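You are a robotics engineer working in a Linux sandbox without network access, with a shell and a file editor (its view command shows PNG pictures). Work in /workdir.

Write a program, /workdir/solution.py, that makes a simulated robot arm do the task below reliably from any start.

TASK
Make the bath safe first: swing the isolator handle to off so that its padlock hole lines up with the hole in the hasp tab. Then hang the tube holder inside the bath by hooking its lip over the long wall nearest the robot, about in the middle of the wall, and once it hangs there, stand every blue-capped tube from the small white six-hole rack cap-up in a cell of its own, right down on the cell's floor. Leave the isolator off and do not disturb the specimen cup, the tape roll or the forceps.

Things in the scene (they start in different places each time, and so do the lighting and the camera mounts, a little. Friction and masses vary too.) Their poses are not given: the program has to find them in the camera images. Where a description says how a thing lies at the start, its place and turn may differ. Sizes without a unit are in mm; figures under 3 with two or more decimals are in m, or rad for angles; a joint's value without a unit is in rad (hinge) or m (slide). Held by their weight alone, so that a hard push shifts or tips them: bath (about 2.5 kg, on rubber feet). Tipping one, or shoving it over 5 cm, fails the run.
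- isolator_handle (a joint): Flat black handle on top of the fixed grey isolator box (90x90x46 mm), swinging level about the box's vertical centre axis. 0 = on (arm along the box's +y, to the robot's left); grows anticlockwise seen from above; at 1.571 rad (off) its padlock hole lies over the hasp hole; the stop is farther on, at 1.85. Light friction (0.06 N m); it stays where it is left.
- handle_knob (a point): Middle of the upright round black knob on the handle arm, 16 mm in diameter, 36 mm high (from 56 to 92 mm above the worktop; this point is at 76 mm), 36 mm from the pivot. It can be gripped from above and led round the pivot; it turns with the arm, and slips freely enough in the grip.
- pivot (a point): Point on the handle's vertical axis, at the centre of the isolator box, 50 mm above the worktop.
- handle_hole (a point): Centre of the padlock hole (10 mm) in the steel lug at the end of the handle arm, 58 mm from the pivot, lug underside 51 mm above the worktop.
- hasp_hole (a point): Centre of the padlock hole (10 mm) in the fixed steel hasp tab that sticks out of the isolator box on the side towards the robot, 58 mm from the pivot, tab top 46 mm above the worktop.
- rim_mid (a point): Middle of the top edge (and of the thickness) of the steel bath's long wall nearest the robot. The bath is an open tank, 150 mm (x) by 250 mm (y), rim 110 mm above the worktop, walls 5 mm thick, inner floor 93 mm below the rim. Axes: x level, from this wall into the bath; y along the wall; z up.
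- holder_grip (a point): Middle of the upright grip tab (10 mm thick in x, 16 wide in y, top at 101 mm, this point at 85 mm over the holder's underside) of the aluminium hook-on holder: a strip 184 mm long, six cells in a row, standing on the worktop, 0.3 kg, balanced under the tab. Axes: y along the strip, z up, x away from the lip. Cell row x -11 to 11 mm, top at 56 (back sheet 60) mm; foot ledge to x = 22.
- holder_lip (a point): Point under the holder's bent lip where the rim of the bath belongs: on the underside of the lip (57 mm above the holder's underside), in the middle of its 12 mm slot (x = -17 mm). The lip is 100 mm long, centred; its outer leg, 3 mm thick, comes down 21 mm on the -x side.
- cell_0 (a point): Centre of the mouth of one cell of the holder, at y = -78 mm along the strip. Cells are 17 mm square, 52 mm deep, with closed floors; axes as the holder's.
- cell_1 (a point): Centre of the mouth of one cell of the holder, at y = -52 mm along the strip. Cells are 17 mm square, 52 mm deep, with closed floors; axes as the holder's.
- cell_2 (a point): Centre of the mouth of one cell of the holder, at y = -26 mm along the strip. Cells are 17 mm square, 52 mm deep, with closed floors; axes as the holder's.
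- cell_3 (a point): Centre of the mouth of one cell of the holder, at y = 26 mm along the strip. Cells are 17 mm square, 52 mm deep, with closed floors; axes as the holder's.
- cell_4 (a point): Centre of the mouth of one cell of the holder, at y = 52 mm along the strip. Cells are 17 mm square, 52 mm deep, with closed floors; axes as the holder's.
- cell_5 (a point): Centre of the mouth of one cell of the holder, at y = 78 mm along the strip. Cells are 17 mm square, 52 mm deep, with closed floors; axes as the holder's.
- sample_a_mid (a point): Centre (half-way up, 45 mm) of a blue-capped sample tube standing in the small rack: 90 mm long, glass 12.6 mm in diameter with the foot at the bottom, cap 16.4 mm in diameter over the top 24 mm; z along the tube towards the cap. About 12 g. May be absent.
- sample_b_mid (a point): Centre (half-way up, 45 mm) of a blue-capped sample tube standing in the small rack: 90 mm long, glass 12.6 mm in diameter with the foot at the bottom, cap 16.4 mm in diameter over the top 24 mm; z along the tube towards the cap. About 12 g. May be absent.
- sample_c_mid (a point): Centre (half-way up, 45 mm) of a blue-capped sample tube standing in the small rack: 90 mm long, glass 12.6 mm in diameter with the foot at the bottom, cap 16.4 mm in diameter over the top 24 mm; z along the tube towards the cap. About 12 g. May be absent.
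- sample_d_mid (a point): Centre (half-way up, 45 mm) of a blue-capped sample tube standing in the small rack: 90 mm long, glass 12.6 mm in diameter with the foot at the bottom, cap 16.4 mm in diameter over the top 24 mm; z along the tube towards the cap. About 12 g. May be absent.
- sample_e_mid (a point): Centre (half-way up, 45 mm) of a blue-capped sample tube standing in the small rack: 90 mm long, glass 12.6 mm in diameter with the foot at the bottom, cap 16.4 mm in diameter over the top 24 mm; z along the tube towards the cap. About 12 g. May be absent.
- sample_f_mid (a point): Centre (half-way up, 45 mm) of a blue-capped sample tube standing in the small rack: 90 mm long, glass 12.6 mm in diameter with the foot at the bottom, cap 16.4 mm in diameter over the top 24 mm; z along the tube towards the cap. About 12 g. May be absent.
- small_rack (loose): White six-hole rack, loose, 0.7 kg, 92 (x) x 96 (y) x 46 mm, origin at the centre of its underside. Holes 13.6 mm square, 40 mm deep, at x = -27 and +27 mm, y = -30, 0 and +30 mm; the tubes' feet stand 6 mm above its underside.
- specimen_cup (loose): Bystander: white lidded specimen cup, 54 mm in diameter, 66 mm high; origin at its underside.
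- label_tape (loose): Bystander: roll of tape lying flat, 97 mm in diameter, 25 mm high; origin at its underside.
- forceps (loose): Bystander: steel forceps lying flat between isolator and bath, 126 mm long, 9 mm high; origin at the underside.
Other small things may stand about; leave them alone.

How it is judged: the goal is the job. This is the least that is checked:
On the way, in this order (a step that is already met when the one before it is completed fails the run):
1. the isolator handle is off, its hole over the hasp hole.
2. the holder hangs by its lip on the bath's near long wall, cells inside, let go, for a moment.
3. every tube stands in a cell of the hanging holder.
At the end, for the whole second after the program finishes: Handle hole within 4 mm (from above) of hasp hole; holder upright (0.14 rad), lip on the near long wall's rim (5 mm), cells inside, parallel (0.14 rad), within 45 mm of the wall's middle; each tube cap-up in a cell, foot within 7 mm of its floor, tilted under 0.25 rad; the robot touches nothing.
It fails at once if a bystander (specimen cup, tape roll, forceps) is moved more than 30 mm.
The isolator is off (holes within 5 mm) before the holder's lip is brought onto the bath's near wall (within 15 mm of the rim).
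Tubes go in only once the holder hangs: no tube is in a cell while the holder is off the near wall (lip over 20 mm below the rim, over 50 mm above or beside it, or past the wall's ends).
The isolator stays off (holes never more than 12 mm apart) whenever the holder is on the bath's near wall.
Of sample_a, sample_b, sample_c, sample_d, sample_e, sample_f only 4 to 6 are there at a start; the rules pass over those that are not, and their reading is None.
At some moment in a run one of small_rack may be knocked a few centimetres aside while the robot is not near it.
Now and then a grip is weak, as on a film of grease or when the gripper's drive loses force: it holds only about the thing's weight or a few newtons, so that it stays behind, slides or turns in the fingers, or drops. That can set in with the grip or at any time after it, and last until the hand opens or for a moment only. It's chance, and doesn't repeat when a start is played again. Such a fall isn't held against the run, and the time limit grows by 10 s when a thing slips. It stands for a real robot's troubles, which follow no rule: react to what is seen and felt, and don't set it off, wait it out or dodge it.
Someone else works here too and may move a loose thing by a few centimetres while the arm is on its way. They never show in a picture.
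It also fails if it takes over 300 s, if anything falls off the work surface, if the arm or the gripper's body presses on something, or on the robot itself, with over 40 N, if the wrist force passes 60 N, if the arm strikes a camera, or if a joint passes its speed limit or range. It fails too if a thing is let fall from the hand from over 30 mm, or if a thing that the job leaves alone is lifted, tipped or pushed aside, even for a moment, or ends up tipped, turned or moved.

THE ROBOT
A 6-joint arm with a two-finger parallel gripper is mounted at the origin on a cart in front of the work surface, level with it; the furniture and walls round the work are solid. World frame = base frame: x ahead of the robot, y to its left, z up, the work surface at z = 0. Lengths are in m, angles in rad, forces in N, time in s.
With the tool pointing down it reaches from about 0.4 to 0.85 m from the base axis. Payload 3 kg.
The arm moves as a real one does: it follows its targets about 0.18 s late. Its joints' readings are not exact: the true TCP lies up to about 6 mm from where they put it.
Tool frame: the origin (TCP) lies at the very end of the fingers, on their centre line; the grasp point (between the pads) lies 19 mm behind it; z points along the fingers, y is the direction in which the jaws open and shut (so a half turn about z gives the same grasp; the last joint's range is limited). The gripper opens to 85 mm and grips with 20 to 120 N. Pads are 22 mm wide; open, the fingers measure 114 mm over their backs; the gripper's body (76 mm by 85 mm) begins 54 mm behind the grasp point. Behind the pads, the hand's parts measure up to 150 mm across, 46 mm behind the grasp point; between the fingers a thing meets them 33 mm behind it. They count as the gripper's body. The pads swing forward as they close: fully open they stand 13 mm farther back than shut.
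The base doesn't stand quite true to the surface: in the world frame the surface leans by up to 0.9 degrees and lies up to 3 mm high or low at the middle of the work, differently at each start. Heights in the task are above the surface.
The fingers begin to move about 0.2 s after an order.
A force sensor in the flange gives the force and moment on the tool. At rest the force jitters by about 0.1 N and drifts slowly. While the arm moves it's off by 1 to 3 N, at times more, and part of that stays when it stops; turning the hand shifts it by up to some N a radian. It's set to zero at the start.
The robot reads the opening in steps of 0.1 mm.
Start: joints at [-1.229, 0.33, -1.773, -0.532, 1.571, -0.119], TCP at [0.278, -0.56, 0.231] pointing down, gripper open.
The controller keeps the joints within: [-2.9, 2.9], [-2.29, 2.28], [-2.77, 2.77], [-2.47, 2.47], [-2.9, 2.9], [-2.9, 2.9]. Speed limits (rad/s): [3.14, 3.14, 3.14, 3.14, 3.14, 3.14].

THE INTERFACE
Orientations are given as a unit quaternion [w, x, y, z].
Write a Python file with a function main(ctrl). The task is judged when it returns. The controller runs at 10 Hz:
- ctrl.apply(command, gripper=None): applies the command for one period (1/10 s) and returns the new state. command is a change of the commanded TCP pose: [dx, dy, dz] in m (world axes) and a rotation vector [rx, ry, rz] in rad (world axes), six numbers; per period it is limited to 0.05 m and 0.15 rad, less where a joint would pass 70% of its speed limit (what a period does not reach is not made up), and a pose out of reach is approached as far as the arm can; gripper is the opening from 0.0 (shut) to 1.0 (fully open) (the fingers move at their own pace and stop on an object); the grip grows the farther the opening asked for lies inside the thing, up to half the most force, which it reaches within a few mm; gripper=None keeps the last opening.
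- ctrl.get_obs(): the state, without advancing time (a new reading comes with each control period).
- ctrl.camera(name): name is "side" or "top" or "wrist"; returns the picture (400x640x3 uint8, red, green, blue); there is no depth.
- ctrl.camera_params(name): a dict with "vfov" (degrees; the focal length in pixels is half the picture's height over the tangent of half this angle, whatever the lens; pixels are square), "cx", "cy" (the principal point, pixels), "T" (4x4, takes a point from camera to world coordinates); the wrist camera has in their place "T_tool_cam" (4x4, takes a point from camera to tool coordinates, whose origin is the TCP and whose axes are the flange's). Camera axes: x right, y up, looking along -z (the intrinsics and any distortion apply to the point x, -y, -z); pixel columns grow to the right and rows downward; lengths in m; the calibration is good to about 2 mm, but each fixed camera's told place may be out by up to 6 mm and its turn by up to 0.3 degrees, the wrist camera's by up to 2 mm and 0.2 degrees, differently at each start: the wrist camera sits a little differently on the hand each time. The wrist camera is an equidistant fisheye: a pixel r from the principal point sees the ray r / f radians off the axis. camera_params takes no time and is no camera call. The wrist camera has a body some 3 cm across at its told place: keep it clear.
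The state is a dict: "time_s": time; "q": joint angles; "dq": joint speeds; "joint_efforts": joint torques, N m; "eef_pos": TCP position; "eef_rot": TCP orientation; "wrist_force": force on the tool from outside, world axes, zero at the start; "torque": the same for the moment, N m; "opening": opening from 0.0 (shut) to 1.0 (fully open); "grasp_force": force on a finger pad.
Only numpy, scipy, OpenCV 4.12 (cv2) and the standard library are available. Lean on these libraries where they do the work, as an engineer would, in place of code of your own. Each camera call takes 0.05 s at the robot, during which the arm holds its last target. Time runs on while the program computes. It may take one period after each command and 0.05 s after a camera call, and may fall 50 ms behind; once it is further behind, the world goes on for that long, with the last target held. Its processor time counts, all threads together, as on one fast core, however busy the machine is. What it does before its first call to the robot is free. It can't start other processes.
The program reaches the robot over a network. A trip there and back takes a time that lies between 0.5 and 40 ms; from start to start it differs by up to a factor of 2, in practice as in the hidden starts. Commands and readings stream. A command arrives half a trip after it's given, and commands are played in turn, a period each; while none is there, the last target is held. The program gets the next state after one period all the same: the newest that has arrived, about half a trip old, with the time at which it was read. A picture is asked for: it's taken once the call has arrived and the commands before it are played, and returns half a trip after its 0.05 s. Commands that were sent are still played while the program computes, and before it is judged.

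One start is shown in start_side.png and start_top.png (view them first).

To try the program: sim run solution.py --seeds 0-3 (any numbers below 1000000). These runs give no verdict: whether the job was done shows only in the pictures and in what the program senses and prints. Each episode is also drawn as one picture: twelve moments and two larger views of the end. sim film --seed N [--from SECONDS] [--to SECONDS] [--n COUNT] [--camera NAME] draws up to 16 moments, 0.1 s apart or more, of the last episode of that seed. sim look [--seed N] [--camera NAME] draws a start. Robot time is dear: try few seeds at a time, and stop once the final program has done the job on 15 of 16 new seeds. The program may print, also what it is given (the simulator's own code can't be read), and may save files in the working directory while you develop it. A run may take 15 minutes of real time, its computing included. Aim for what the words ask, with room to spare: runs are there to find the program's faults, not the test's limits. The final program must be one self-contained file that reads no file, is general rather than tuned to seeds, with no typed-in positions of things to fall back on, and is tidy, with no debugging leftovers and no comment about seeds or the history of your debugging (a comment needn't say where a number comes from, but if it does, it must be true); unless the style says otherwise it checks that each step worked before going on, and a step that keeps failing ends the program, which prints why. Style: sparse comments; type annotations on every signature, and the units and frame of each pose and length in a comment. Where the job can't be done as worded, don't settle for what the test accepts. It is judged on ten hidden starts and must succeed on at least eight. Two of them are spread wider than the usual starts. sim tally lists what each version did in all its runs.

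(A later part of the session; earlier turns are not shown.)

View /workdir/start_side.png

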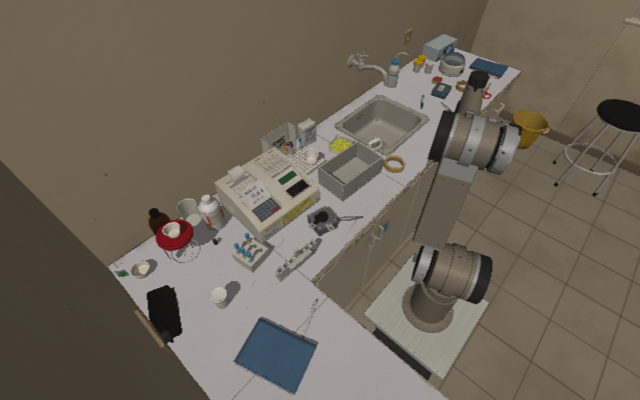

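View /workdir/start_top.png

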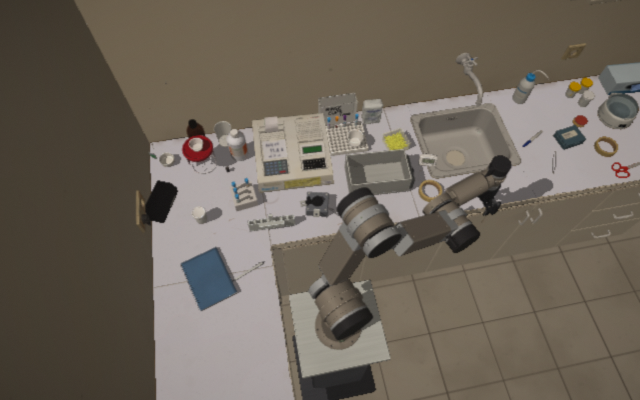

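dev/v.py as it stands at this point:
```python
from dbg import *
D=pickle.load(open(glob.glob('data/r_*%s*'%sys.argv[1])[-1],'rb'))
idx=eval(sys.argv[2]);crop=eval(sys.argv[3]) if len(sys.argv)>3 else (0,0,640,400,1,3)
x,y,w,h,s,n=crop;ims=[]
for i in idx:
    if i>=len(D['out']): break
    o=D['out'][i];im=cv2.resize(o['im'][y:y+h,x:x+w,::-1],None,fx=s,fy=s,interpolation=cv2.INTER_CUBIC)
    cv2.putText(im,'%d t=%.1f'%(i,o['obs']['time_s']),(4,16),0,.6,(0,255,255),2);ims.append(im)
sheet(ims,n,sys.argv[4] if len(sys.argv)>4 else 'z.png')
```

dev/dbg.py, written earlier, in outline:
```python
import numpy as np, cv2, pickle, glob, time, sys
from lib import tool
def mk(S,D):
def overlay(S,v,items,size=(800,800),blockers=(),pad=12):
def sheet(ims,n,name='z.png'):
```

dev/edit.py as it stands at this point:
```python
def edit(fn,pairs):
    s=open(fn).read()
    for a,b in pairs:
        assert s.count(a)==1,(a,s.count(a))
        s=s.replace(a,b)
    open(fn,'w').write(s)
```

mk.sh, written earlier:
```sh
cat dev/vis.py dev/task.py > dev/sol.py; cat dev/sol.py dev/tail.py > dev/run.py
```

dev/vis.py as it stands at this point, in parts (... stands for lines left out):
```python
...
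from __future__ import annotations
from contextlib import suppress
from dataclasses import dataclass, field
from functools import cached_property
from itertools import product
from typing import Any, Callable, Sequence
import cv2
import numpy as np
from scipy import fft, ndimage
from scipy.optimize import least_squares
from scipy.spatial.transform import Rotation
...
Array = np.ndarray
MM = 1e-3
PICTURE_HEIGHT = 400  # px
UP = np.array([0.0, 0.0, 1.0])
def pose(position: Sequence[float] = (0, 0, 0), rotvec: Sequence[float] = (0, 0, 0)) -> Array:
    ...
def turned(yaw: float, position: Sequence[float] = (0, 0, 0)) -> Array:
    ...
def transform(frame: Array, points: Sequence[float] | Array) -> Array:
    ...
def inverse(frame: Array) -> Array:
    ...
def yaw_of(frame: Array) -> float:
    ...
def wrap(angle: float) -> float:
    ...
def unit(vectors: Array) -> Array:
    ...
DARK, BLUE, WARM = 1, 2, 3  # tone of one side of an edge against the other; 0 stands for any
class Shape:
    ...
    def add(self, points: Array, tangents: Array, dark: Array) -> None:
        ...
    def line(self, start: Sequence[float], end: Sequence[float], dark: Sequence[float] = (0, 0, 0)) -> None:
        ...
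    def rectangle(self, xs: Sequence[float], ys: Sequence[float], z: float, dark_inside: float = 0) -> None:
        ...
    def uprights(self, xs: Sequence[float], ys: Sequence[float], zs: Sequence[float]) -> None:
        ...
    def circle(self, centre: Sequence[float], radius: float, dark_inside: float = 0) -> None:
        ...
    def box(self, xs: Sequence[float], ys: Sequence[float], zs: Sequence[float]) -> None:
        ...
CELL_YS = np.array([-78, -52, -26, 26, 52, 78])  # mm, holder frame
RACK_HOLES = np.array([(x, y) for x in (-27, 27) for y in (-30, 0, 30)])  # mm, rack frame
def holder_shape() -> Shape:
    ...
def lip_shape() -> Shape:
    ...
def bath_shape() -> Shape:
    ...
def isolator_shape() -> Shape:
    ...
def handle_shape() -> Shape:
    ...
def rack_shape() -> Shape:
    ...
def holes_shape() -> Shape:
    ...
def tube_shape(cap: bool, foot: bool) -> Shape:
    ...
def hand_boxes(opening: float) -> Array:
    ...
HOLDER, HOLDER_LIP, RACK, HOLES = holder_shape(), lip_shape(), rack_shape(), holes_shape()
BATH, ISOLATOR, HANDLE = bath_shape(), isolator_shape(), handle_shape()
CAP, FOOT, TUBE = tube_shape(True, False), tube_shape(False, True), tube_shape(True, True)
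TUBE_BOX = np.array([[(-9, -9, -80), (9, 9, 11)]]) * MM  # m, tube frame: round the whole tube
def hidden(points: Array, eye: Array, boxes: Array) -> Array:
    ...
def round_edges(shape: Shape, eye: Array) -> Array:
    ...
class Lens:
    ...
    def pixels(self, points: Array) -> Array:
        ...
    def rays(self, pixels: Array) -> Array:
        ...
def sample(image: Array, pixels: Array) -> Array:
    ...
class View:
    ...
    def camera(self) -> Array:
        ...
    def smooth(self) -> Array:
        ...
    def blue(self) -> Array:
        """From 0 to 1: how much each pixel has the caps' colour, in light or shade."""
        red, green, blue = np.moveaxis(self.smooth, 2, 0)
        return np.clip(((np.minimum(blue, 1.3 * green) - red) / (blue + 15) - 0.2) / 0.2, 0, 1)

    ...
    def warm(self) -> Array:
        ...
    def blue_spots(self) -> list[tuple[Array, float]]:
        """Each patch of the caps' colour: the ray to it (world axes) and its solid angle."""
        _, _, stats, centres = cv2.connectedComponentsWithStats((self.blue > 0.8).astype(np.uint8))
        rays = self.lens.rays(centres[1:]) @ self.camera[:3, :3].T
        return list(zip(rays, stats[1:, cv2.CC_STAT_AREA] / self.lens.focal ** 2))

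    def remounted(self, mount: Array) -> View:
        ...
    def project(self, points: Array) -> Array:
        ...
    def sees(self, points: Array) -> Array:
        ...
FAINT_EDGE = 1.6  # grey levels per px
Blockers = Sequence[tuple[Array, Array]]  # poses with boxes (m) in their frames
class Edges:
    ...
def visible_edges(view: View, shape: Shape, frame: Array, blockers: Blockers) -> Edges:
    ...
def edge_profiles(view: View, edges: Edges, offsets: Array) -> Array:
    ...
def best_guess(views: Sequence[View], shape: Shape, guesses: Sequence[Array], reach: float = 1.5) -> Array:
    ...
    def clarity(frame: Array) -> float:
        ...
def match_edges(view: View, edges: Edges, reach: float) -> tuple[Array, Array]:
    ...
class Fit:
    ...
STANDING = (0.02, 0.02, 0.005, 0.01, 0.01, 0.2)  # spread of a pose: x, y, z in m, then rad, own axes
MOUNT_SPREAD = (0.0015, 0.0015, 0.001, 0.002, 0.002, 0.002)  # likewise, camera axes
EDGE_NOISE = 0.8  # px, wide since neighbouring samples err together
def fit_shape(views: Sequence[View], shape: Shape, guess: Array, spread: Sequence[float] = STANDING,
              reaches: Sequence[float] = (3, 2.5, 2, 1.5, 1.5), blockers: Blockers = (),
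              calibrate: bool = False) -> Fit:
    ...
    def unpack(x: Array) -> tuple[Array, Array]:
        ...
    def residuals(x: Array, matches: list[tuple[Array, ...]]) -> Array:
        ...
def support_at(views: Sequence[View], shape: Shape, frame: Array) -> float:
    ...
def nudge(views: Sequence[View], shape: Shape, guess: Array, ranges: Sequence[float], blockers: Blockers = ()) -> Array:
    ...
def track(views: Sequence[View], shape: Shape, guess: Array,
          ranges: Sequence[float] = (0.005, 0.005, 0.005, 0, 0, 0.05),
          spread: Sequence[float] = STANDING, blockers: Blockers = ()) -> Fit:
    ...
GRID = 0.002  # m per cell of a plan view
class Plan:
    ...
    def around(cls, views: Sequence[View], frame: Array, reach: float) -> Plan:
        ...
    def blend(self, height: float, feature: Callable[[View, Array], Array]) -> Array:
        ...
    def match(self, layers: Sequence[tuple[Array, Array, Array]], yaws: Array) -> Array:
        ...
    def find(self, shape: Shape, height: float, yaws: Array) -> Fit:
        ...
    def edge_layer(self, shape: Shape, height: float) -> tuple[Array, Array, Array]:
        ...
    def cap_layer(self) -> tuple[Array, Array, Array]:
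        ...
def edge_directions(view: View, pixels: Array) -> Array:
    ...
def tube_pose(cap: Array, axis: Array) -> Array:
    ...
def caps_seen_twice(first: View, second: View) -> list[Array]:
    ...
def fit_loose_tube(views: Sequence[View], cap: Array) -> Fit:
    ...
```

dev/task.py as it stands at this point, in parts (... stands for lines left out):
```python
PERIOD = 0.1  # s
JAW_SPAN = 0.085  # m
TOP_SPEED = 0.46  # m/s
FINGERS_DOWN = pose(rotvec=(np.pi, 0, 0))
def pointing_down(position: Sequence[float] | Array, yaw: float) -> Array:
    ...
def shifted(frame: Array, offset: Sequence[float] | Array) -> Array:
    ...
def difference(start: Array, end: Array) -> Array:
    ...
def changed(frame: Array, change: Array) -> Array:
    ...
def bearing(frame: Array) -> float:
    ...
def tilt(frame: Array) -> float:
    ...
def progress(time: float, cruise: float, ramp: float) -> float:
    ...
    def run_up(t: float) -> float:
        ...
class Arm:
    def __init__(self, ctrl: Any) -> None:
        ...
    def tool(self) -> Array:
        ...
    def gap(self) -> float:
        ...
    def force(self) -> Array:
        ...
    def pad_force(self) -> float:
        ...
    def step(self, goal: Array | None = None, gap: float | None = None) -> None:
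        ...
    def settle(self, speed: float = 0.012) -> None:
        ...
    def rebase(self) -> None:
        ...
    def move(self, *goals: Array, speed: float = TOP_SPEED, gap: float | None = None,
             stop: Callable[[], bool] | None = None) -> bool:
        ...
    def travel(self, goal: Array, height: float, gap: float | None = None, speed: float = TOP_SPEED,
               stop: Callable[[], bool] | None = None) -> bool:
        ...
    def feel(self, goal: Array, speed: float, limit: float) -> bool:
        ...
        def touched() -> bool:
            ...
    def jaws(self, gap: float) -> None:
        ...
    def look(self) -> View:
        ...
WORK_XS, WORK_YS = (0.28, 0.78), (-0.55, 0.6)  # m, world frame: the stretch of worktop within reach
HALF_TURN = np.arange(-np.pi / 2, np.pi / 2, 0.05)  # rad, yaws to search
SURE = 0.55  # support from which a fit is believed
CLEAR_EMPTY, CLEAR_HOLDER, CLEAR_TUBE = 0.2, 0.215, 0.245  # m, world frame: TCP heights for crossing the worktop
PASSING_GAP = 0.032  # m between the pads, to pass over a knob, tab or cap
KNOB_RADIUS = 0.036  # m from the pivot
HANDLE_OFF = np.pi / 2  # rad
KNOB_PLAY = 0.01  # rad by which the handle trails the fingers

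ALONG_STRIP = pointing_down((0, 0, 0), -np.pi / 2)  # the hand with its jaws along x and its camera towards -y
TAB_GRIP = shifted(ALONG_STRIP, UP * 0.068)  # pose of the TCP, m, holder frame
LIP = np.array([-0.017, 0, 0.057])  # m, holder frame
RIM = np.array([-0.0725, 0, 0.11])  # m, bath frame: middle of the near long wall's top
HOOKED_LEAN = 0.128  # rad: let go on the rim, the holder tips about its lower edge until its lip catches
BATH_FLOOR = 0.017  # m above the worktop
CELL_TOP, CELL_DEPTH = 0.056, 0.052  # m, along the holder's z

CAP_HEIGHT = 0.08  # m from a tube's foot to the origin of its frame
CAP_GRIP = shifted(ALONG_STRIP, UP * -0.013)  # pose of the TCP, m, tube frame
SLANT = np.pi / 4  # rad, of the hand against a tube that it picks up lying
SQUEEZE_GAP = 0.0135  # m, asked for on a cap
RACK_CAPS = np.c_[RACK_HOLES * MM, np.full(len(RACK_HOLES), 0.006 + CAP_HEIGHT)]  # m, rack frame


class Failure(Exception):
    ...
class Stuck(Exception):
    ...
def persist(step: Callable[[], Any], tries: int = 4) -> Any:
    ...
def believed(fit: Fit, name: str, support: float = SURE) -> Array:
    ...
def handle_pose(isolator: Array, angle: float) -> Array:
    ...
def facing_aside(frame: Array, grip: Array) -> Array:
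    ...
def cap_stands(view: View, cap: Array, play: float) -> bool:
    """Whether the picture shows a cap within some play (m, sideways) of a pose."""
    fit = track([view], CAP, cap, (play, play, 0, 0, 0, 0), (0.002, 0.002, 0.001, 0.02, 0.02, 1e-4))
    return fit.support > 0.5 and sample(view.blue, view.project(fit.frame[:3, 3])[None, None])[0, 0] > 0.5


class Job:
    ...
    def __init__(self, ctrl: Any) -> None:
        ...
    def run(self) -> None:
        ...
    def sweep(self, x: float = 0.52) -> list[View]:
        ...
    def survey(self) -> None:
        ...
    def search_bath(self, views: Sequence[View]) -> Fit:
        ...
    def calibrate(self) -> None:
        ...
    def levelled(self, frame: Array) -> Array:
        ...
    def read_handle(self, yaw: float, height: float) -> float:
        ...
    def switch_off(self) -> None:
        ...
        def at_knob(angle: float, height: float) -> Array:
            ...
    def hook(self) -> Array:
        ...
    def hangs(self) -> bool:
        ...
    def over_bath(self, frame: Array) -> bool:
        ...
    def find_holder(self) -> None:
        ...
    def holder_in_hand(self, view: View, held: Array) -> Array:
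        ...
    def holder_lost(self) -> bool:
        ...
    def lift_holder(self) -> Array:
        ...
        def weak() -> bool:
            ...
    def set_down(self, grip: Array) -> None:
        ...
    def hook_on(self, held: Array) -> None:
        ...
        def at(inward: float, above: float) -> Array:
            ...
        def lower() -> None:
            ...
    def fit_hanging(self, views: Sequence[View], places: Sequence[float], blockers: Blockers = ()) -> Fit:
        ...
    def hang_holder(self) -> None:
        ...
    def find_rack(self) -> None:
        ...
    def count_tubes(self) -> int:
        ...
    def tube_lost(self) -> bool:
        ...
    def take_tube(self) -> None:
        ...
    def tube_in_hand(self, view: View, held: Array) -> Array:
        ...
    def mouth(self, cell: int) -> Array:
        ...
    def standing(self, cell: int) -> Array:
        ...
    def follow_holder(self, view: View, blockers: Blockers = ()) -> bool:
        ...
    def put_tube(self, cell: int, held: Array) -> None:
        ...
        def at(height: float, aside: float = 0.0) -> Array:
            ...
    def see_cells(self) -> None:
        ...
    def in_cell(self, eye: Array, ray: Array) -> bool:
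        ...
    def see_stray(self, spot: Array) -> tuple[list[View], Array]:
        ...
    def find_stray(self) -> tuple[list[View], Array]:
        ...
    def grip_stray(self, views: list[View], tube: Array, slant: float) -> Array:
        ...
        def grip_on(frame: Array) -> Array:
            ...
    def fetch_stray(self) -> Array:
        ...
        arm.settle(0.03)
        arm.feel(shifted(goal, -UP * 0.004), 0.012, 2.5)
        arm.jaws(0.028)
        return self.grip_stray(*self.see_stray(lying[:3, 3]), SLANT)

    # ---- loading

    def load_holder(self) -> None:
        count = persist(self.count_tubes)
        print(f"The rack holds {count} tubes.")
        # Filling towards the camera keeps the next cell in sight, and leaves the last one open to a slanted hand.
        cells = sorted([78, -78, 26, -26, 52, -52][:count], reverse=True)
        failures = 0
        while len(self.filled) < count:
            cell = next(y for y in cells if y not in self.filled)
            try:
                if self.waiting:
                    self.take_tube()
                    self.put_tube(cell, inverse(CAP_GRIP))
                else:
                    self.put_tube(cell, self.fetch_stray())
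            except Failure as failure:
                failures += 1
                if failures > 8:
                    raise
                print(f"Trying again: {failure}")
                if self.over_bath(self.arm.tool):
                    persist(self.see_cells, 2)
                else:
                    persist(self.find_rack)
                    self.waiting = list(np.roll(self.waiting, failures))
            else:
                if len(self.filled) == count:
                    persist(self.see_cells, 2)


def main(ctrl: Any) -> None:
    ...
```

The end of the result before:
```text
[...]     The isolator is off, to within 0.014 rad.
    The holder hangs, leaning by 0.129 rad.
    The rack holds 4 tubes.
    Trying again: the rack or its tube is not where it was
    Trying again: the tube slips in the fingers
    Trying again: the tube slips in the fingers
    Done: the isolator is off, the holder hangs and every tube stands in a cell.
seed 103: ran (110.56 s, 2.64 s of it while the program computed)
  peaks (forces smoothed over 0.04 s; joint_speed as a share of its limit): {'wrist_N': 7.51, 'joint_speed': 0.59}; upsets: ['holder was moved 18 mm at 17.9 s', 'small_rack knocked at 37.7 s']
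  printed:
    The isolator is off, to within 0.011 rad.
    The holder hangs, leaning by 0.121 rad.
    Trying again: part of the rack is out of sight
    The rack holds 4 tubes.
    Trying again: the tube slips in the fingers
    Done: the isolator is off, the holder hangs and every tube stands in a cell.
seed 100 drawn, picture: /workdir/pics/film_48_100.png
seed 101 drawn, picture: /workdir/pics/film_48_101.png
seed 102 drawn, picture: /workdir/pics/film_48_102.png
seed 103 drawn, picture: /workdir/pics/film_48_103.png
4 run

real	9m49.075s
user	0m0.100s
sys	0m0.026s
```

```bash
cd /workdir && time sim run dev/run.py --seeds 100 2>&1 | cut -c1-250; f=$(ls -t data/*.txt | head -1); tail -32 $f | cut -c1-110; id=$(basename $f .txt | cut -c3-); python3 dev/v.py $id.pkl "[2,3,15,16]" "(0,0,640,400,1.5,2)" z.png
```

View /workdir/z.png

```text
seed 100: ran (51.33 s, 2.24 s of it while the program computed)
  peaks (forces smoothed over 0.04 s; joint_speed as a share of its limit): {'wrist_N': 4.93, 'joint_speed': 0.6}; upsets: ['small_rack knocked at 20.6 s']
  printed:
    18.6 handle 0.250
    26.0 handle 1.548
    26.0 The isolator is off, to within 0.023 rad.
    44.1 hang lip [ 4.386 -0.315 -1.412] tilt 0.130
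    44.1 The holder hangs, leaning by 0.130 rad.
    46.7 Trying again: fewer than four tubes are seen in the rack
    47.8 Trying again: fewer than four tubes are seen in the rack
    48.8 Trying again: fewer than four tubes are seen in the rack
    49.8 Stopped: fewer than four tubes are seen in the rack.
    data/r_316907_38599 real 208 s 19 pictures; weak [] 0
seed 100 drawn, picture: /workdir/pics/film_49_100.png
1 run
46.7 #28 CAP [15] [620.7 285.3 86.4 | 0.014 0.002 -0.346] 0.88 
46.7 #29 CAP [15] [630.9 313.6 87.1 | 0.013 -0.001 -0.346] 0.94 
46.7 #30 CAP [15] [642.6 340.8 87.6 | 0.019 -0.004 -0.346] 0.00 
46.7 Trying again: fewer than four tubes are seen in the rack
47.8 #31 RACK [16] [605.6 322.7 1.7 | 0.007 -0.000 -0.349] 0.81 
47.8 #32 ? [16] [605.6 322.7 1.7 | 0.007 -0.000 -0.349] 0.90 
47.8 #33 CAP [16] [569.7 303.6 87.2 | 0.010 -0.000 -0.349] 1.00 
47.8 #34 CAP [16] [580.0 331.8 87.6 | 0.009 -0.001 -0.349] 1.00 
47.8 #35 CAP [16] [590.4 359.9 87.8 | 0.005 0.001 -0.349] 0.97 
47.8 #36 CAP [16] [620.3 285.1 87.3 | 0.005 -0.002 -0.349] 0.91 
47.8 #37 CAP [16] [630.7 313.1 87.6 | 0.003 0.003 -0.349] 1.00 
47.8 #38 CAP [16] [639.2 341.8 87.9 | 0.007 -0.000 -0.349] 0.00 
47.8 Trying again: fewer than four tubes are seen in the rack
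48.8 #39 RACK [17] [605.2 322.6 2.1 | 0.001 0.001 -0.355] 0.79 
48.8 #40 ? [17] [605.2 322.6 2.1 | 0.001 0.001 -0.355] 0.86 
48.8 #41 CAP [17] [569.6 303.6 87.8 | 0.005 0.002 -0.355] 1.00 
48.8 #42 CAP [17] [579.9 331.7 88.0 | 0.005 0.001 -0.355] 1.00 
48.8 #43 CAP [17] [590.3 359.8 88.1 | 0.001 0.001 -0.355] 1.00 
48.8 #44 CAP [17] [620.1 285.0 87.9 | 0.002 -0.003 -0.355] 0.88 
48.8 #45 CAP [17] [630.4 313.1 88.1 | -0.002 0.006 -0.355] 1.00 
48.8 #46 CAP [17] [641.4 342.2 88.1 | 0.001 0.001 -0.355] 0.00 
48.8 Trying again: fewer than four tubes are seen in the rack
49.8 #47 RACK [18] [605.3 322.6 2.0 | -0.002 -0.000 -0.352] 0.77 
49.8 #48 ? [18] [605.3 322.6 2.0 | -0.002 -0.000 -0.352] 0.90 
49.8 #49 CAP [18] [569.6 303.8 87.7 | 0.002 0.000 -0.352] 1.00 
49.8 #50 CAP [18] [579.9 331.9 87.7 | 0.003 -0.001 -0.352] 1.00 
49.8 #51 CAP [18] [590.2 360.0 87.8 | -0.004 -0.001 -0.352] 0.97 
49.8 #52 CAP [18] [620.1 285.1 87.8 | -0.001 -0.005 -0.352] 0.84 
49.8 #53 CAP [18] [630.5 313.3 87.9 | -0.008 0.003 -0.352] 1.00 
49.8 #54 CAP [18] [640.8 343.9 87.9 | -0.002 -0.000 -0.352] 0.00 
49.8 Stopped: fewer than four tubes are seen in the rack.
49.8 weak []

real	3m57.087s
user	0m0.131s
sys	0m0.035s
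```

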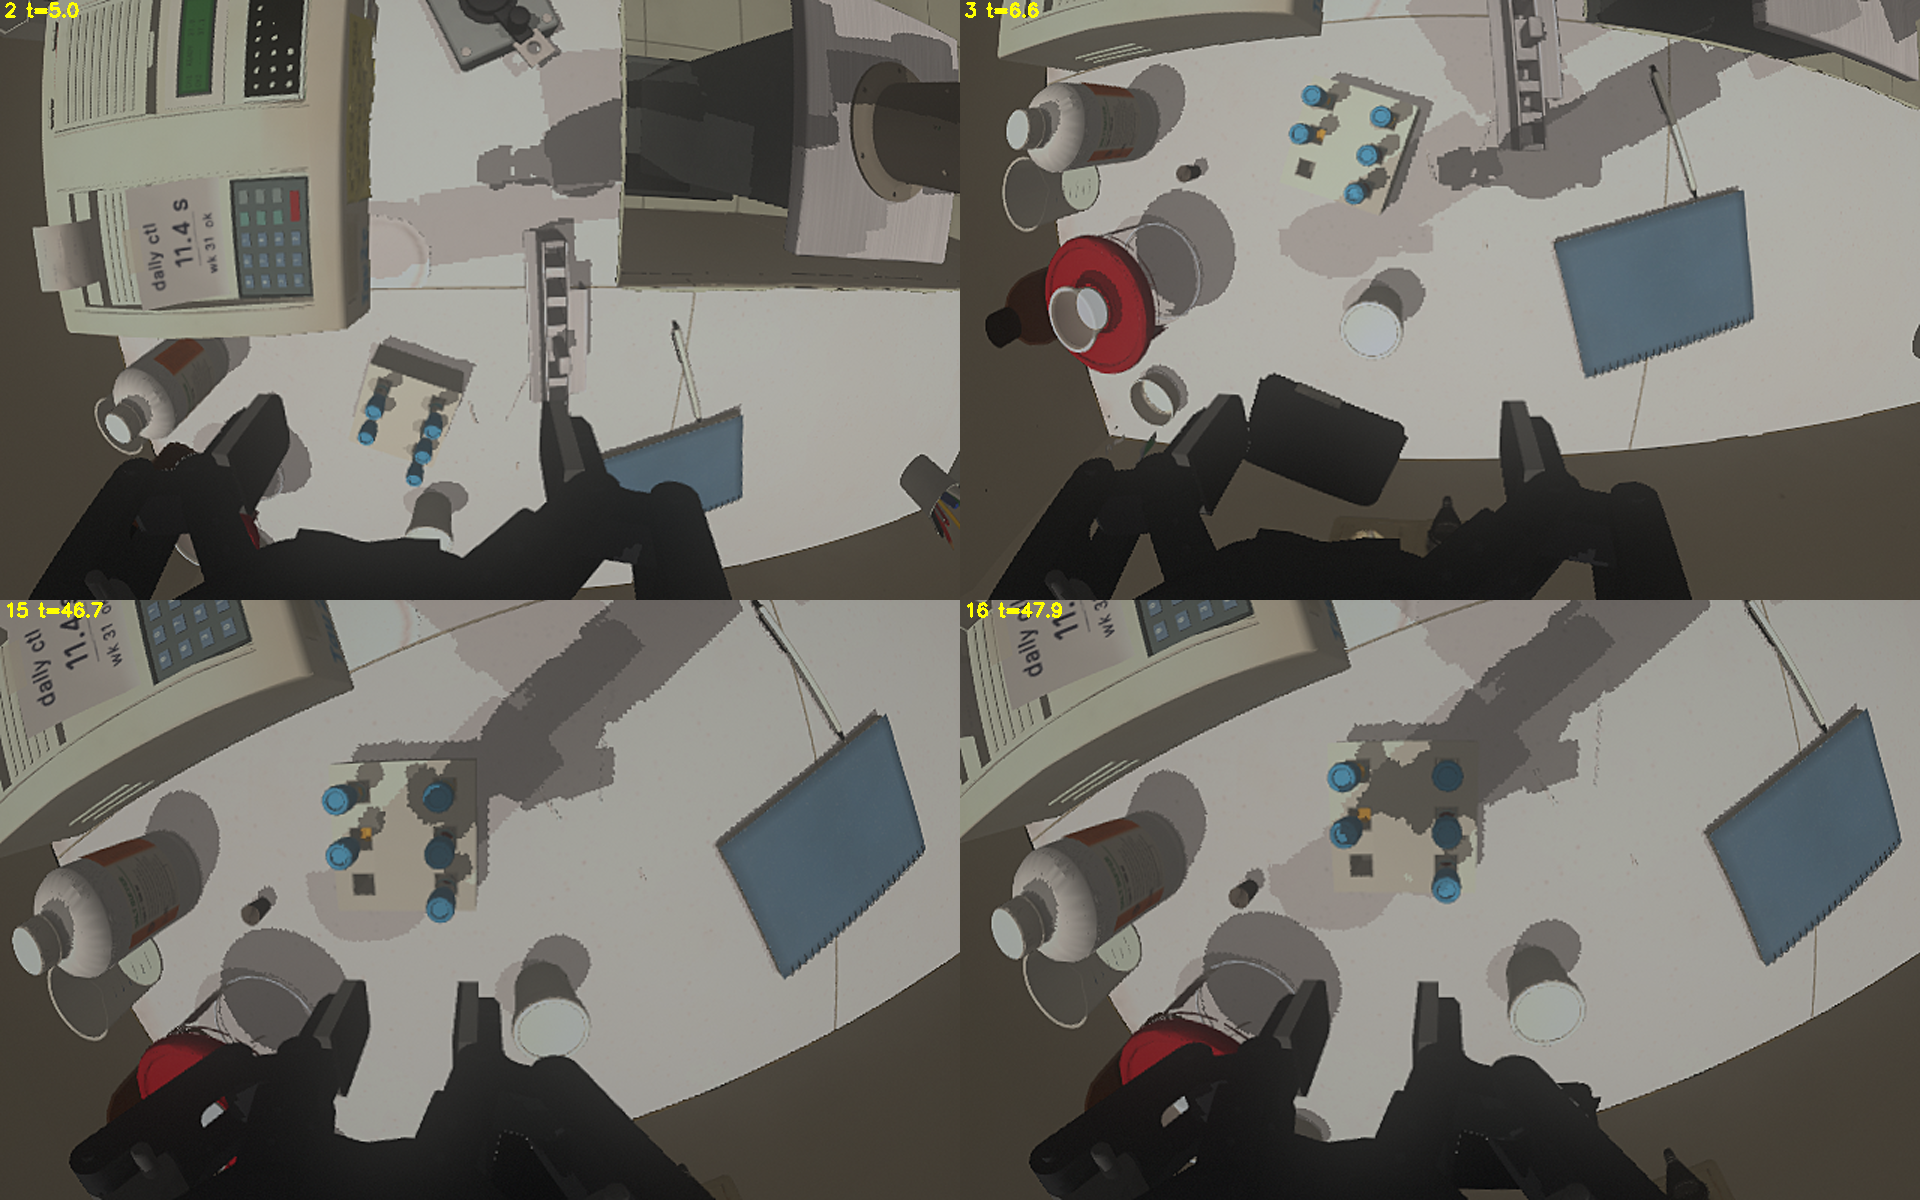

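```bash
cd /workdir && cat > dev/t21.py <<'E'
from dbg import *
import sol as S
np.set_printoptions(precision=2)
for fn in sorted(glob.glob('data/r_*.pkl'),key=lambda f:f[-9:]):
    if int(fn[-9:-4])<27400: continue
    D=pickle.load(open(fn,'rb'));lens,vs=mk(S,D);F=D['fits'];by={}
    for f in F:
        if f['n']=='CAP' and f['idx'] and f['idx'][0]<len(vs): by.setdefault(f['idx'][0],[]).append(f)
    for i,fs in by.items():
        if len(fs)<6: continue
        v=vs[i];lens.mount=fs[0]['mount'];px=v.smooth[:250:4,::4].reshape(-1,3);g=np.median(px/px.mean(1,keepdims=True).clip(1),axis=0);o=[]
        for f in fs:
            c=S.sample(v.smooth,v.project(f['frame'][:3,3])[None,None])[0,0];b=lambda c:(min(c[2],1.3*c[1])-c[0])/(c[2]+15)
            o.append('%3d:%3d/%3d'%(100*f['support'],100*b(c),100*b(c/g)))
        print(fn[7:-4],'%2d'%i,g,' '.join(o))
E
python3 dev/t21.py
```

```text
975494_27613 26 [1.01 1.   0.99]  90: 54/ 55  14: -6/ -5  82: 53/ 54 100: 49/ 50 100: 49/ 50 100: 53/ 54
380940_27627 26 [1.02 1.   0.96]  96: 54/ 56  38: -7/ -1  97: 53/ 56  77: 54/ 57  16: -4/  1  87: 51/ 54
336343_27650 28 [1.03 1.01 0.97] 100: 52/ 54  11: -3/  1 100: 52/ 54 100: 56/ 58  94: 56/ 58 100: 55/ 58
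380940_28692 15 [1.02 1.   0.98]  84: 55/ 57  22:-16/-11  78: 54/ 56  83: 54/ 56  86: 54/ 56   2:  7/ 11
380940_28692 17 [1.03 1.   0.96]  16: -7/ -1  25: -8/ -2  20: -8/ -2  16: -8/ -2  19: -9/ -2   7: -9/ -3
117011_28846 15 [0.98 1.   1.02] 100: 55/ 54 100: 54/ 53 100: 54/ 53  93: 52/ 51  85: 55/ 53 100: 55/ 54
117011_28846 17 [0.98 1.   1.02]   3:  1/ -1  82: 55/ 53 100: 54/ 53  93: 53/ 51  90: 54/ 52  94: 54/ 53
261749_28897 15 [1.01 1.   0.99]  87: 56/ 57 100: 50/ 51  94: 50/ 51  75: 56/ 57  96: 54/ 55 100: 50/ 51
261749_28897 17 [1.01 1.   1.  ]  15: -2/ -1  82: 56/ 57 100: 48/ 48  87: 56/ 57  88: 56/ 56  97: 47/ 47
261749_28897 36 [1.02 1.01 0.97]  94: 56/ 56 100: 57/ 57  96: 57/ 57  96: 55/ 56 100: 49/ 51 100: 50/ 52
230266_34934 15 [0.99 1.01 1.  ]  70: 46/ 46   6: -3/ -4  86: 45/ 45  84: 46/ 45   0: -4/ -5  94: 43/ 43
230266_34934 17 [0.99 1.01 1.  ]   6: -1/ -1   2: -2/ -3  97: 44/ 44  96: 45/ 45   0: -9/-10 100: 33/ 32
077268_35286 15 [1.05 1.   0.95] 100: 53/ 57  12:-19/ -8 100: 52/ 56  22:-20/ -9 100: 52/ 56 100: 47/ 52
077268_35286 17 [1.05 1.   0.95]   6:-16/ -6  12:-19/ -8 100: 52/ 56  25:-19/ -8 100: 52/ 56 100: 48/ 52
077268_35286 19 [1.05 1.   0.95]  20:-19/ -9   2:-19/ -8 100: 47/ 51   0:-20/ -9 100: 52/ 56 100: 48/ 52
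077268_35286 33 [1.05 1.   0.95]  11:-16/ -5  12:-18/ -8  10:-20/ -9  25:-19/ -8   6:-20/ -9   0:-19/ -8
077268_35286 45 [1.05 1.01 0.95] 100: 52/ 56  18:-10/  0 100: 52/ 57 100: 52/ 56   8: -9/  0 100: 52/ 56
509533_36492 15 [1.04 0.99 0.97]  97: 45/ 48   0:-12/ -6  93: 44/ 47   3:-14/ -7 100: 42/ 45 100: 43/ 46
509533_36492 24 [1.04 1.   0.97] 100: 48/ 51   9: -4/  1 100: 46/ 50 100: 47/ 50   8: -4/  1 100: 37/ 40
230266_36508 15 [0.99 1.01 1.  ]  64: 46/ 46   6: -4/ -4  90: 45/ 45  84: 46/ 45   0: -1/ -2 100: 44/ 43
230266_36508 19 [0.99 1.01 1.  ]   0: -1/ -1  13: -2/ -3  97: 45/ 45  93: 45/ 45   0: -9/-10 100: 33/ 32
230266_36508 26 [1.02 1.01 0.98]  85: 51/ 53  25: -3/  0  87: 49/ 50  93: 50/ 51   5: -4/ -1  97: 37/ 39
994546_36584 15 [1.01 0.99 1.  ] 100: 51/ 52  84: 52/ 52 100: 43/ 43  96: 50/ 51 100: 51/ 52   0: -8/ -7
994546_36584 21 [1.01 0.99 1.  ]   0: -7/ -7   0: -9/ -8  77: 51/ 51  90: 52/ 52  91: 51/ 51   3: -7/ -7
994546_36584 28 [1.01 1.01 0.98] 100: 55/ 54   0: -1/  1 100: 52/ 53 100: 53/ 54 100: 52/ 52 100: 48/ 50
661887_37556 15 [1.05 1.   0.96]  12:-15/ -6 100: 47/ 51 100: 47/ 50 100: 53/ 57 100: 46/ 50 100: 46/ 50
661887_37556 26 [1.05 1.01 0.95] 100: 53/ 57  21: -9/ -1 100: 54/ 58 100: 53/ 56 100: 48/ 52 100: 48/ 52
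370438_37604 15 [0.98 1.   1.02]  96: 48/ 46 100: 43/ 41  96: 42/ 41   9:  5/  2  96: 48/ 46  88: 44/ 42
370438_37604 23 [0.98 1.   1.02]  15: -8/-11   0:-10/-13   0:-12/-15   6:  5/  2  87: 48/ 46  88: 44/ 42
370438_37604 28 [1.02 1.01 0.96]  91: 54/ 56  12: -4/  0  90: 51/ 53  90: 49/ 52  94: 48/ 51 100: 35/ 38
397907_37672 15 [0.98 1.   1.01]  81: 49/ 47  93: 51/ 49  77: 50/ 48  78: 46/ 44  60: 50/ 48  86: 48/ 47
397907_37672 28 [1.01 1.   0.98]  94: 53/ 54  84: 51/ 52  90: 50/ 51  87: 50/ 51  97: 51/ 52 100: 44/ 45
237399_37697 15 [1.06 1.01 0.93] 100: 51/ 57  97: 52/ 57 100: 52/ 57  90: 52/ 57 100: 52/ 57 100: 52/ 57
237399_37697 27 [1.06 1.01 0.93]  14:-21/ -8   0:-22/ -8   0:-22/ -9   0:-15/ -1   0:-18/ -4 100: 47/ 53
237399_37697 30 [1.07 1.02 0.92] 100: 52/ 58 100: 52/ 58 100: 52/ 58  96: 51/ 57 100: 48/ 54 100: 50/ 56
316907_38599 15 [1.03 1.01 0.97]  93: 29/ 32 100: 28/ 31 100: 43/ 46  87: 43/ 46  94: 46/ 49   0:-14/ -8
316907_38599 16 [1.03 1.01 0.97] 100: 31/ 34 100: 29/ 32  96: 44/ 47  90: 44/ 47 100: 25/ 29   0:-14/ -8
316907_38599 17 [1.03 1.01 0.97] 100: 31/ 35 100: 29/ 32 100: 44/ 47  87: 44/ 47 100: 26/ 29   0:-14/ -8
316907_38599 18 [1.03 1.01 0.97] 100: 31/ 34 100: 28/ 32  96: 44/ 46  84: 44/ 47 100: 25/ 29   0:-14/ -8
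```

```bash
cd /workdir && PYTHONPATH=dev python3 - <<'E'
from edit import edit
edit('dev/vis.py',[
('''/ (blue + 15) - 0.2) / 0.2, 0, 1)''','''/ (blue + 15) - 0.08) / 0.24, 0, 1)'''),
('''(self.blue > 0.8)''','''(self.blue > 0.7)'''),
])
edit('dev/task.py',[
('''    return fit.support > 0.5 and sample(view.blue, view.project(fit.frame[:3, 3])[None, None])[0, 0] > 0.5''',
 '''    return fit.support > 0.4 and sample(view.blue, view.project(fit.frame[:3, 3])[None, None])[0, 0] > 0.25'''),
('''        # Filling towards the camera keeps the next cell in sight, and leaves the last one open to a slanted hand.
        cells = sorted([78, -78, 26, -26, 52, -52][:count], reverse=True)
        failures = 0
        while len(self.filled) < count:
            cell = next(y for y in cells if y not in self.filled)
''','''        failures = 0
        while len(self.filled) < count:
            # Filling towards the camera keeps the next cell in sight, and leaves the last one open to a slanted hand.
            cell = max(set(CELL_CHOICE[:count]) - self.filled)
'''),
('''                if len(self.filled) == count:
                    persist(self.see_cells, 2)
''','''                if len(self.filled) == count:
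                    count = self.check_load(count)
'''),
('''    def load_holder(self) -> None:
''','''    def check_load(self, count: int) -> int:
        """Look at the cells, and at the rack if a tube may have been overlooked; returns the number of tubes."""
        persist(self.see_cells, 2)
        if len(self.filled) < len(CELL_YS):
            persist(self.find_rack)
        return min(max(count, len(self.filled) + len(self.waiting)), len(CELL_YS))

    def load_holder(self) -> None:
'''),
('''CELL_TOP, CELL_DEPTH = 0.056, 0.052  # m, along the holder's z
''','''CELL_TOP, CELL_DEPTH = 0.056, 0.052  # m, along the holder's z
CELL_CHOICE = (78, -78, 26, -26, 52, -52)  # mm, holder frame: cells by preference, which spreads the tubes out
'''),
])
E
sh dev/mk.sh; python3 -m pyflakes dev/sol.py; cat > dev/t22.py <<'E'
# replay a recorded run's perception on altered pictures
from dbg import *
import sol as S
from collections import defaultdict
AUG={'same':lambda x:x,'dark':lambda x:.65*x,'haze':lambda x:.72*x+28,'warm':lambda x:.85*x*(1.05,1,.94),'bright':lambda x:1.25*x}
name=sys.argv[1];out=defaultdict(list)
for fn in sorted(glob.glob('data/r_*.pkl'),key=lambda f:f[-9:]):
    if int(fn[-9:-4])<28600 or fn[7:-4] in('230266_34934','380940_28692x'): continue
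    D=pickle.load(open(fn,'rb'));F=D['fits']
    for o in D['out']: o['im']=np.clip(AUG[name](o['im'].astype(float)),0,255).astype(np.uint8)
    lens,vs=mk(S,D);id_=fn[7:13]
    pl=S.Plan(vs[:4],S.WORK_XS,S.WORK_YS)
    ref={n:max([f for f in F[:7] if f['n']==n][:2 if n=='HOLDER' else 1],key=lambda f:f['support']) for n in('BATH','ISOLATOR','RACK','HOLDER')}
    def rec(k,fit,f,sym=False):
        e=np.linalg.norm(fit.frame[:3,3]-f['frame'][:3,3])*1000;a=abs(S.wrap((1+sym)*(S.yaw_of(fit.frame)-S.yaw_of(f['frame']))))
        out[k].append((fit.support,e,a,id_))
    for n,h,y in(('BATH',.11,S.HALF_TURN),('ISOLATOR',.046,np.arange(-.8,.81,.08)),('RACK',.046,S.HALF_TURN),('HOLDER',.058,S.HALF_TURN)):
        rec('survey '+n,pl.find(getattr(S,n),h,y),ref[n],n=='RACK')
    for k,f in enumerate(F):
        if not f['idx'] or min(f['idx'])<4 or max(f['idx'])>=len(vs) or f['support']<.55 or f['n'] not in('BATH','ISOLATOR','HANDLE','HOLDER','RACK','CAP'): continue
        lens.mount=f['mount'];V=[vs[i] for i in f['idx']];z=V[0].tool[2,3];n=f['n'];sh=getattr(S,n)
        if n=='HOLDER':
            if k+1<len(F) and F[k+1]['n']=='HOLDER' and F[k+1]['idx']==f['idx'] and f['frame'][2,3]<.012 and z>.15:
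                g=max(f,F[k+1],key=lambda f:f['support']);rec('find HOLDER',S.Plan.around(V,f['frame'],.17).find(sh,.058,S.HALF_TURN),g)
            continue
        if n=='RACK' and z>.15: rec('find RACK',S.Plan.around(V,f['frame'],.13).find(sh,.046,S.HALF_TURN),f,True);continue
        if n=='CAP' and z>.15 and V[0].opening>.3: out['cap stands'].append((float(S.cap_stands(V[0],f['frame'],.002)),0,0,id_))
        s=S.support_at(V,sh,f['frame'])
        if n=='RACK': s=max(s,S.support_at(V,S.HOLES,f['frame']))
        out[n+('%d'%len(V))+(' near' if z<.135 else '')].append((s,0,0,id_))
print(name)
for k,v in out.items():
    print('  %-16s n=%3d lowest'%(k,len(v)),' '.join('%.2f(%s)'%(x[0],x[3]) for x in sorted(v)[:3]),'| max err %.1f mm %.3f'%(max(x[1] for x in v),max(x[2] for x in v)))
E
for a in same dark haze warm bright; do python3 dev/t22.py $a > /tmp/aug_$a.txt 2>&1 & done; wait; cat /tmp/aug_*.txt
```

```text
bright
  survey BATH      n= 15 lowest 0.64(261749) 0.64(230266) 0.64(994546) | max err 1.5 mm 0.008
  survey ISOLATOR  n= 15 lowest 0.74(370438) 0.74(397907) 0.74(397907) | max err 0.6 mm 0.006
  survey RACK      n= 15 lowest 0.86(237399) 0.88(261749) 0.88(397907) | max err 2.0 mm 0.002
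  survey HOLDER    n= 15 lowest 0.75(509533) 0.78(077268) 0.81(261749) | max err 2.2 mm 0.000
  BATH2            n= 13 lowest 0.57(397907) 0.57(397907) 0.60(994546) | max err 0.0 mm 0.000
  BATH3            n= 15 lowest 0.95(478704) 0.95(230266) 0.96(515259) | max err 0.0 mm 0.000
  ISOLATOR1 near   n= 26 lowest 0.70(661887) 0.70(994546) 0.72(397907) | max err 0.0 mm 0.000
  HANDLE1 near     n= 26 lowest 0.60(380940) 0.65(370438) 0.67(509533) | max err 0.0 mm 0.000
  find HOLDER      n= 16 lowest 0.84(515259) 0.86(261749) 0.86(509533) | max err 1.4 mm 0.010
  BATH1            n= 14 lowest 0.83(230266) 0.85(237399) 0.85(380940) | max err 0.0 mm 0.000
  find RACK        n= 23 lowest 0.77(994546) 0.84(370438) 0.86(316907) | max err 2.6 mm 0.017
  cap stands       n=145 lowest 1.00(077268) 1.00(077268) 1.00(077268) | max err 0.0 mm 0.000
  CAP1             n=199 lowest 0.61(397907) 0.64(117011) 0.65(230266) | max err 0.0 mm 0.000
  RACK1 near       n= 57 lowest 0.70(117011) 0.71(397907) 0.72(261749) | max err 0.0 mm 0.000
  CAP1 near        n= 57 lowest 0.93(397907) 0.95(117011) 0.95(230266) | max err 0.0 mm 0.000
  ISOLATOR1        n=  4 lowest 0.72(261749) 0.72(370438) 0.75(237399) | max err 0.0 mm 0.000
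  HANDLE1          n=  4 lowest 0.76(117011) 0.80(237399) 0.80(261749) | max err 0.0 mm 0.000
dark
  survey BATH      n= 15 lowest 0.63(230266) 0.65(261749) 0.66(237399) | max err 0.8 mm 0.002
  survey ISOLATOR  n= 15 lowest 0.73(397907) 0.73(397907) 0.74(370438) | max err 0.1 mm 0.005
  survey RACK      n= 15 lowest 0.85(237399) 0.87(661887) 0.88(261749) | max err 0.6 mm 0.002
  survey HOLDER    n= 15 lowest 0.73(509533) 0.78(077268) 0.81(261749) | max err 0.4 mm 0.001
  BATH2            n= 13 lowest 0.56(397907) 0.56(397907) 0.59(994546) | max err 0.0 mm 0.000
  BATH3            n= 15 lowest 0.95(230266) 0.95(515259) 0.96(478704) | max err 0.0 mm 0.000
  ISOLATOR1 near   n= 26 lowest 0.69(994546) 0.69(661887) 0.72(397907) | max err 0.0 mm 0.000
  HANDLE1 near     n= 26 lowest 0.61(509533) 0.62(380940) 0.64(370438) | max err 0.0 mm 0.000
  find HOLDER      n= 16 lowest 0.74(077268) 0.81(515259) 0.84(994546) | max err 1.3 mm 0.002
  BATH1            n= 14 lowest 0.82(230266) 0.84(237399) 0.84(380940) | max err 0.0 mm 0.000
  find RACK        n= 23 lowest 0.77(994546) 0.84(370438) 0.86(077268) | max err 1.1 mm 0.013
  cap stands       n=145 lowest 1.00(077268) 1.00(077268) 1.00(077268) | max err 0.0 mm 0.000
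  CAP1             n=199 lowest 0.61(397907) 0.64(117011) 0.65(230266) | max err 0.0 mm 0.000
  RACK1 near       n= 57 lowest 0.70(261749) 0.70(397907) 0.70(117011) | max err 0.0 mm 0.000
  CAP1 near        n= 57 lowest 0.93(230266) 0.93(397907) 0.95(117011) | max err 0.0 mm 0.000
  ISOLATOR1        n=  4 lowest 0.70(261749) 0.73(370438) 0.75(237399) | max err 0.0 mm 0.000
  HANDLE1          n=  4 lowest 0.76(117011) 0.78(261749) 0.80(237399) | max err 0.0 mm 0.000
haze
  survey BATH      n= 15 lowest 0.64(230266) 0.64(261749) 0.66(237399) | max err 0.7 mm 0.002
  survey ISOLATOR  n= 15 lowest 0.72(397907) 0.72(397907) 0.73(370438) | max err 0.1 mm 0.001
  survey RACK      n= 15 lowest 0.85(237399) 0.88(661887) 0.88(261749) | max err 0.4 mm 0.001
  survey HOLDER    n= 15 lowest 0.74(509533) 0.78(077268) 0.81(261749) | max err 0.4 mm 0.000
  BATH2            n= 13 lowest 0.56(397907) 0.57(397907) 0.59(994546) | max err 0.0 mm 0.000
  BATH3            n= 15 lowest 0.95(230266) 0.95(515259) 0.96(478704) | max err 0.0 mm 0.000
  ISOLATOR1 near   n= 26 lowest 0.69(661887) 0.69(994546) 0.72(397907) | max err 0.0 mm 0.000
  HANDLE1 near     n= 26 lowest 0.60(380940) 0.62(509533) 0.64(661887) | max err 0.0 mm 0.000
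  find HOLDER      n= 16 lowest 0.74(077268) 0.82(515259) 0.84(261749) | max err 1.3 mm 0.002
  BATH1            n= 14 lowest 0.82(230266) 0.84(237399) 0.84(380940) | max err 0.0 mm 0.000
  find RACK        n= 23 lowest 0.77(994546) 0.84(370438) 0.86(316907) | max err 1.6 mm 0.014
  cap stands       n=145 lowest 1.00(077268) 1.00(077268) 1.00(077268) | max err 0.0 mm 0.000
  CAP1             n=199 lowest 0.61(397907) 0.64(117011) 0.65(230266) | max err 0.0 mm 0.000
  RACK1 near       n= 57 lowest 0.68(397907) 0.70(261749) 0.71(117011) | max err 0.0 mm 0.000
  CAP1 near        n= 57 lowest 0.93(397907) 0.95(117011) 0.95(230266) | max err 0.0 mm 0.000
  ISOLATOR1        n=  4 lowest 0.70(261749) 0.73(370438) 0.75(237399) | max err 0.0 mm 0.000
  HANDLE1          n=  4 lowest 0.76(117011) 0.80(237399) 0.80(261749) | max err 0.0 mm 0.000
same
  survey BATH      n= 15 lowest 0.64(261749) 0.64(230266) 0.66(237399) | max err 0.0 mm 0.000
  survey ISOLATOR  n= 15 lowest 0.74(397907) 0.74(397907) 0.74(370438) | max err 0.0 mm 0.000
  survey RACK      n= 15 lowest 0.85(237399) 0.88(661887) 0.88(261749) | max err 0.1 mm 0.000
  survey HOLDER    n= 15 lowest 0.74(509533) 0.78(077268) 0.81(261749) | max err 0.0 mm 0.000
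  BATH2            n= 13 lowest 0.57(397907) 0.57(397907) 0.60(994546) | max err 0.0 mm 0.000
  BATH3            n= 15 lowest 0.95(230266) 0.95(515259) 0.96(478704) | max err 0.0 mm 0.000
  ISOLATOR1 near   n= 26 lowest 0.70(661887) 0.70(994546) 0.72(397907) | max err 0.0 mm 0.000
  HANDLE1 near     n= 26 lowest 0.60(380940) 0.61(509533) 0.65(661887) | max err 0.0 mm 0.000
  find HOLDER      n= 16 lowest 0.83(515259) 0.85(509533) 0.85(261749) | max err 1.4 mm 0.010
  BATH1            n= 14 lowest 0.82(230266) 0.84(237399) 0.84(380940) | max err 0.0 mm 0.000
  find RACK        n= 23 lowest 0.77(994546) 0.84(370438) 0.86(316907) | max err 2.6 mm 0.017
  cap stands       n=145 lowest 1.00(077268) 1.00(077268) 1.00(077268) | max err 0.0 mm 0.000
  CAP1             n=199 lowest 0.61(397907) 0.64(117011) 0.65(230266) | max err 0.0 mm 0.000
  RACK1 near       n= 57 lowest 0.70(117011) 0.70(397907) 0.71(261749) | max err 0.0 mm 0.000
  CAP1 near        n= 57 lowest 0.93(397907) 0.95(117011) 0.95(230266) | max err 0.0 mm 0.000
  ISOLATOR1        n=  4 lowest 0.71(261749) 0.72(370438) 0.75(237399) | max err 0.0 mm 0.000
  HANDLE1          n=  4 lowest 0.76(117011) 0.80(237399) 0.80(261749) | max err 0.0 mm 0.000
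warm
  survey BATH      n= 15 lowest 0.63(230266) 0.64(261749) 0.66(237399) | max err 0.1 mm 0.000
  survey ISOLATOR  n= 15 lowest 0.73(509533) 0.73(397907) 0.73(397907) | max err 0.0 mm 0.001
  survey RACK      n= 15 lowest 0.85(237399) 0.88(661887) 0.88(077268) | max err 0.1 mm 0.001
  survey HOLDER    n= 15 lowest 0.74(509533) 0.78(077268) 0.81(261749) | max err 0.2 mm 0.000
  BATH2            n= 13 lowest 0.57(397907) 0.57(397907) 0.59(994546) | max err 0.0 mm 0.000
  BATH3            n= 15 lowest 0.95(230266) 0.95(515259) 0.96(478704) | max err 0.0 mm 0.000
  ISOLATOR1 near   n= 26 lowest 0.69(994546) 0.70(661887) 0.72(397907) | max err 0.0 mm 0.000
  HANDLE1 near     n= 26 lowest 0.62(380940) 0.64(509533) 0.64(661887) | max err 0.0 mm 0.000
  find HOLDER      n= 16 lowest 0.84(515259) 0.85(994546) 0.85(509533) | max err 1.4 mm 0.010
  BATH1            n= 14 lowest 0.81(230266) 0.84(237399) 0.84(380940) | max err 0.0 mm 0.000
  find RACK        n= 23 lowest 0.77(994546) 0.84(370438) 0.86(237399) | max err 2.1 mm 0.015
  cap stands       n=145 lowest 1.00(077268) 1.00(077268) 1.00(077268) | max err 0.0 mm 0.000
  CAP1             n=199 lowest 0.61(397907) 0.64(117011) 0.65(230266) | max err 0.0 mm 0.000
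  RACK1 near       n= 57 lowest 0.70(261749) 0.70(397907) 0.70(117011) | max err 0.0 mm 0.000
  CAP1 near        n= 57 lowest 0.95(397907) 0.95(230266) 0.98(230266) | max err 0.0 mm 0.000
  ISOLATOR1        n=  4 lowest 0.70(261749) 0.73(370438) 0.75(237399) | max err 0.0 mm 0.000
  HANDLE1          n=  4 lowest 0.76(117011) 0.80(237399) 0.80(261749) | max err 0.0 mm 0.000
```

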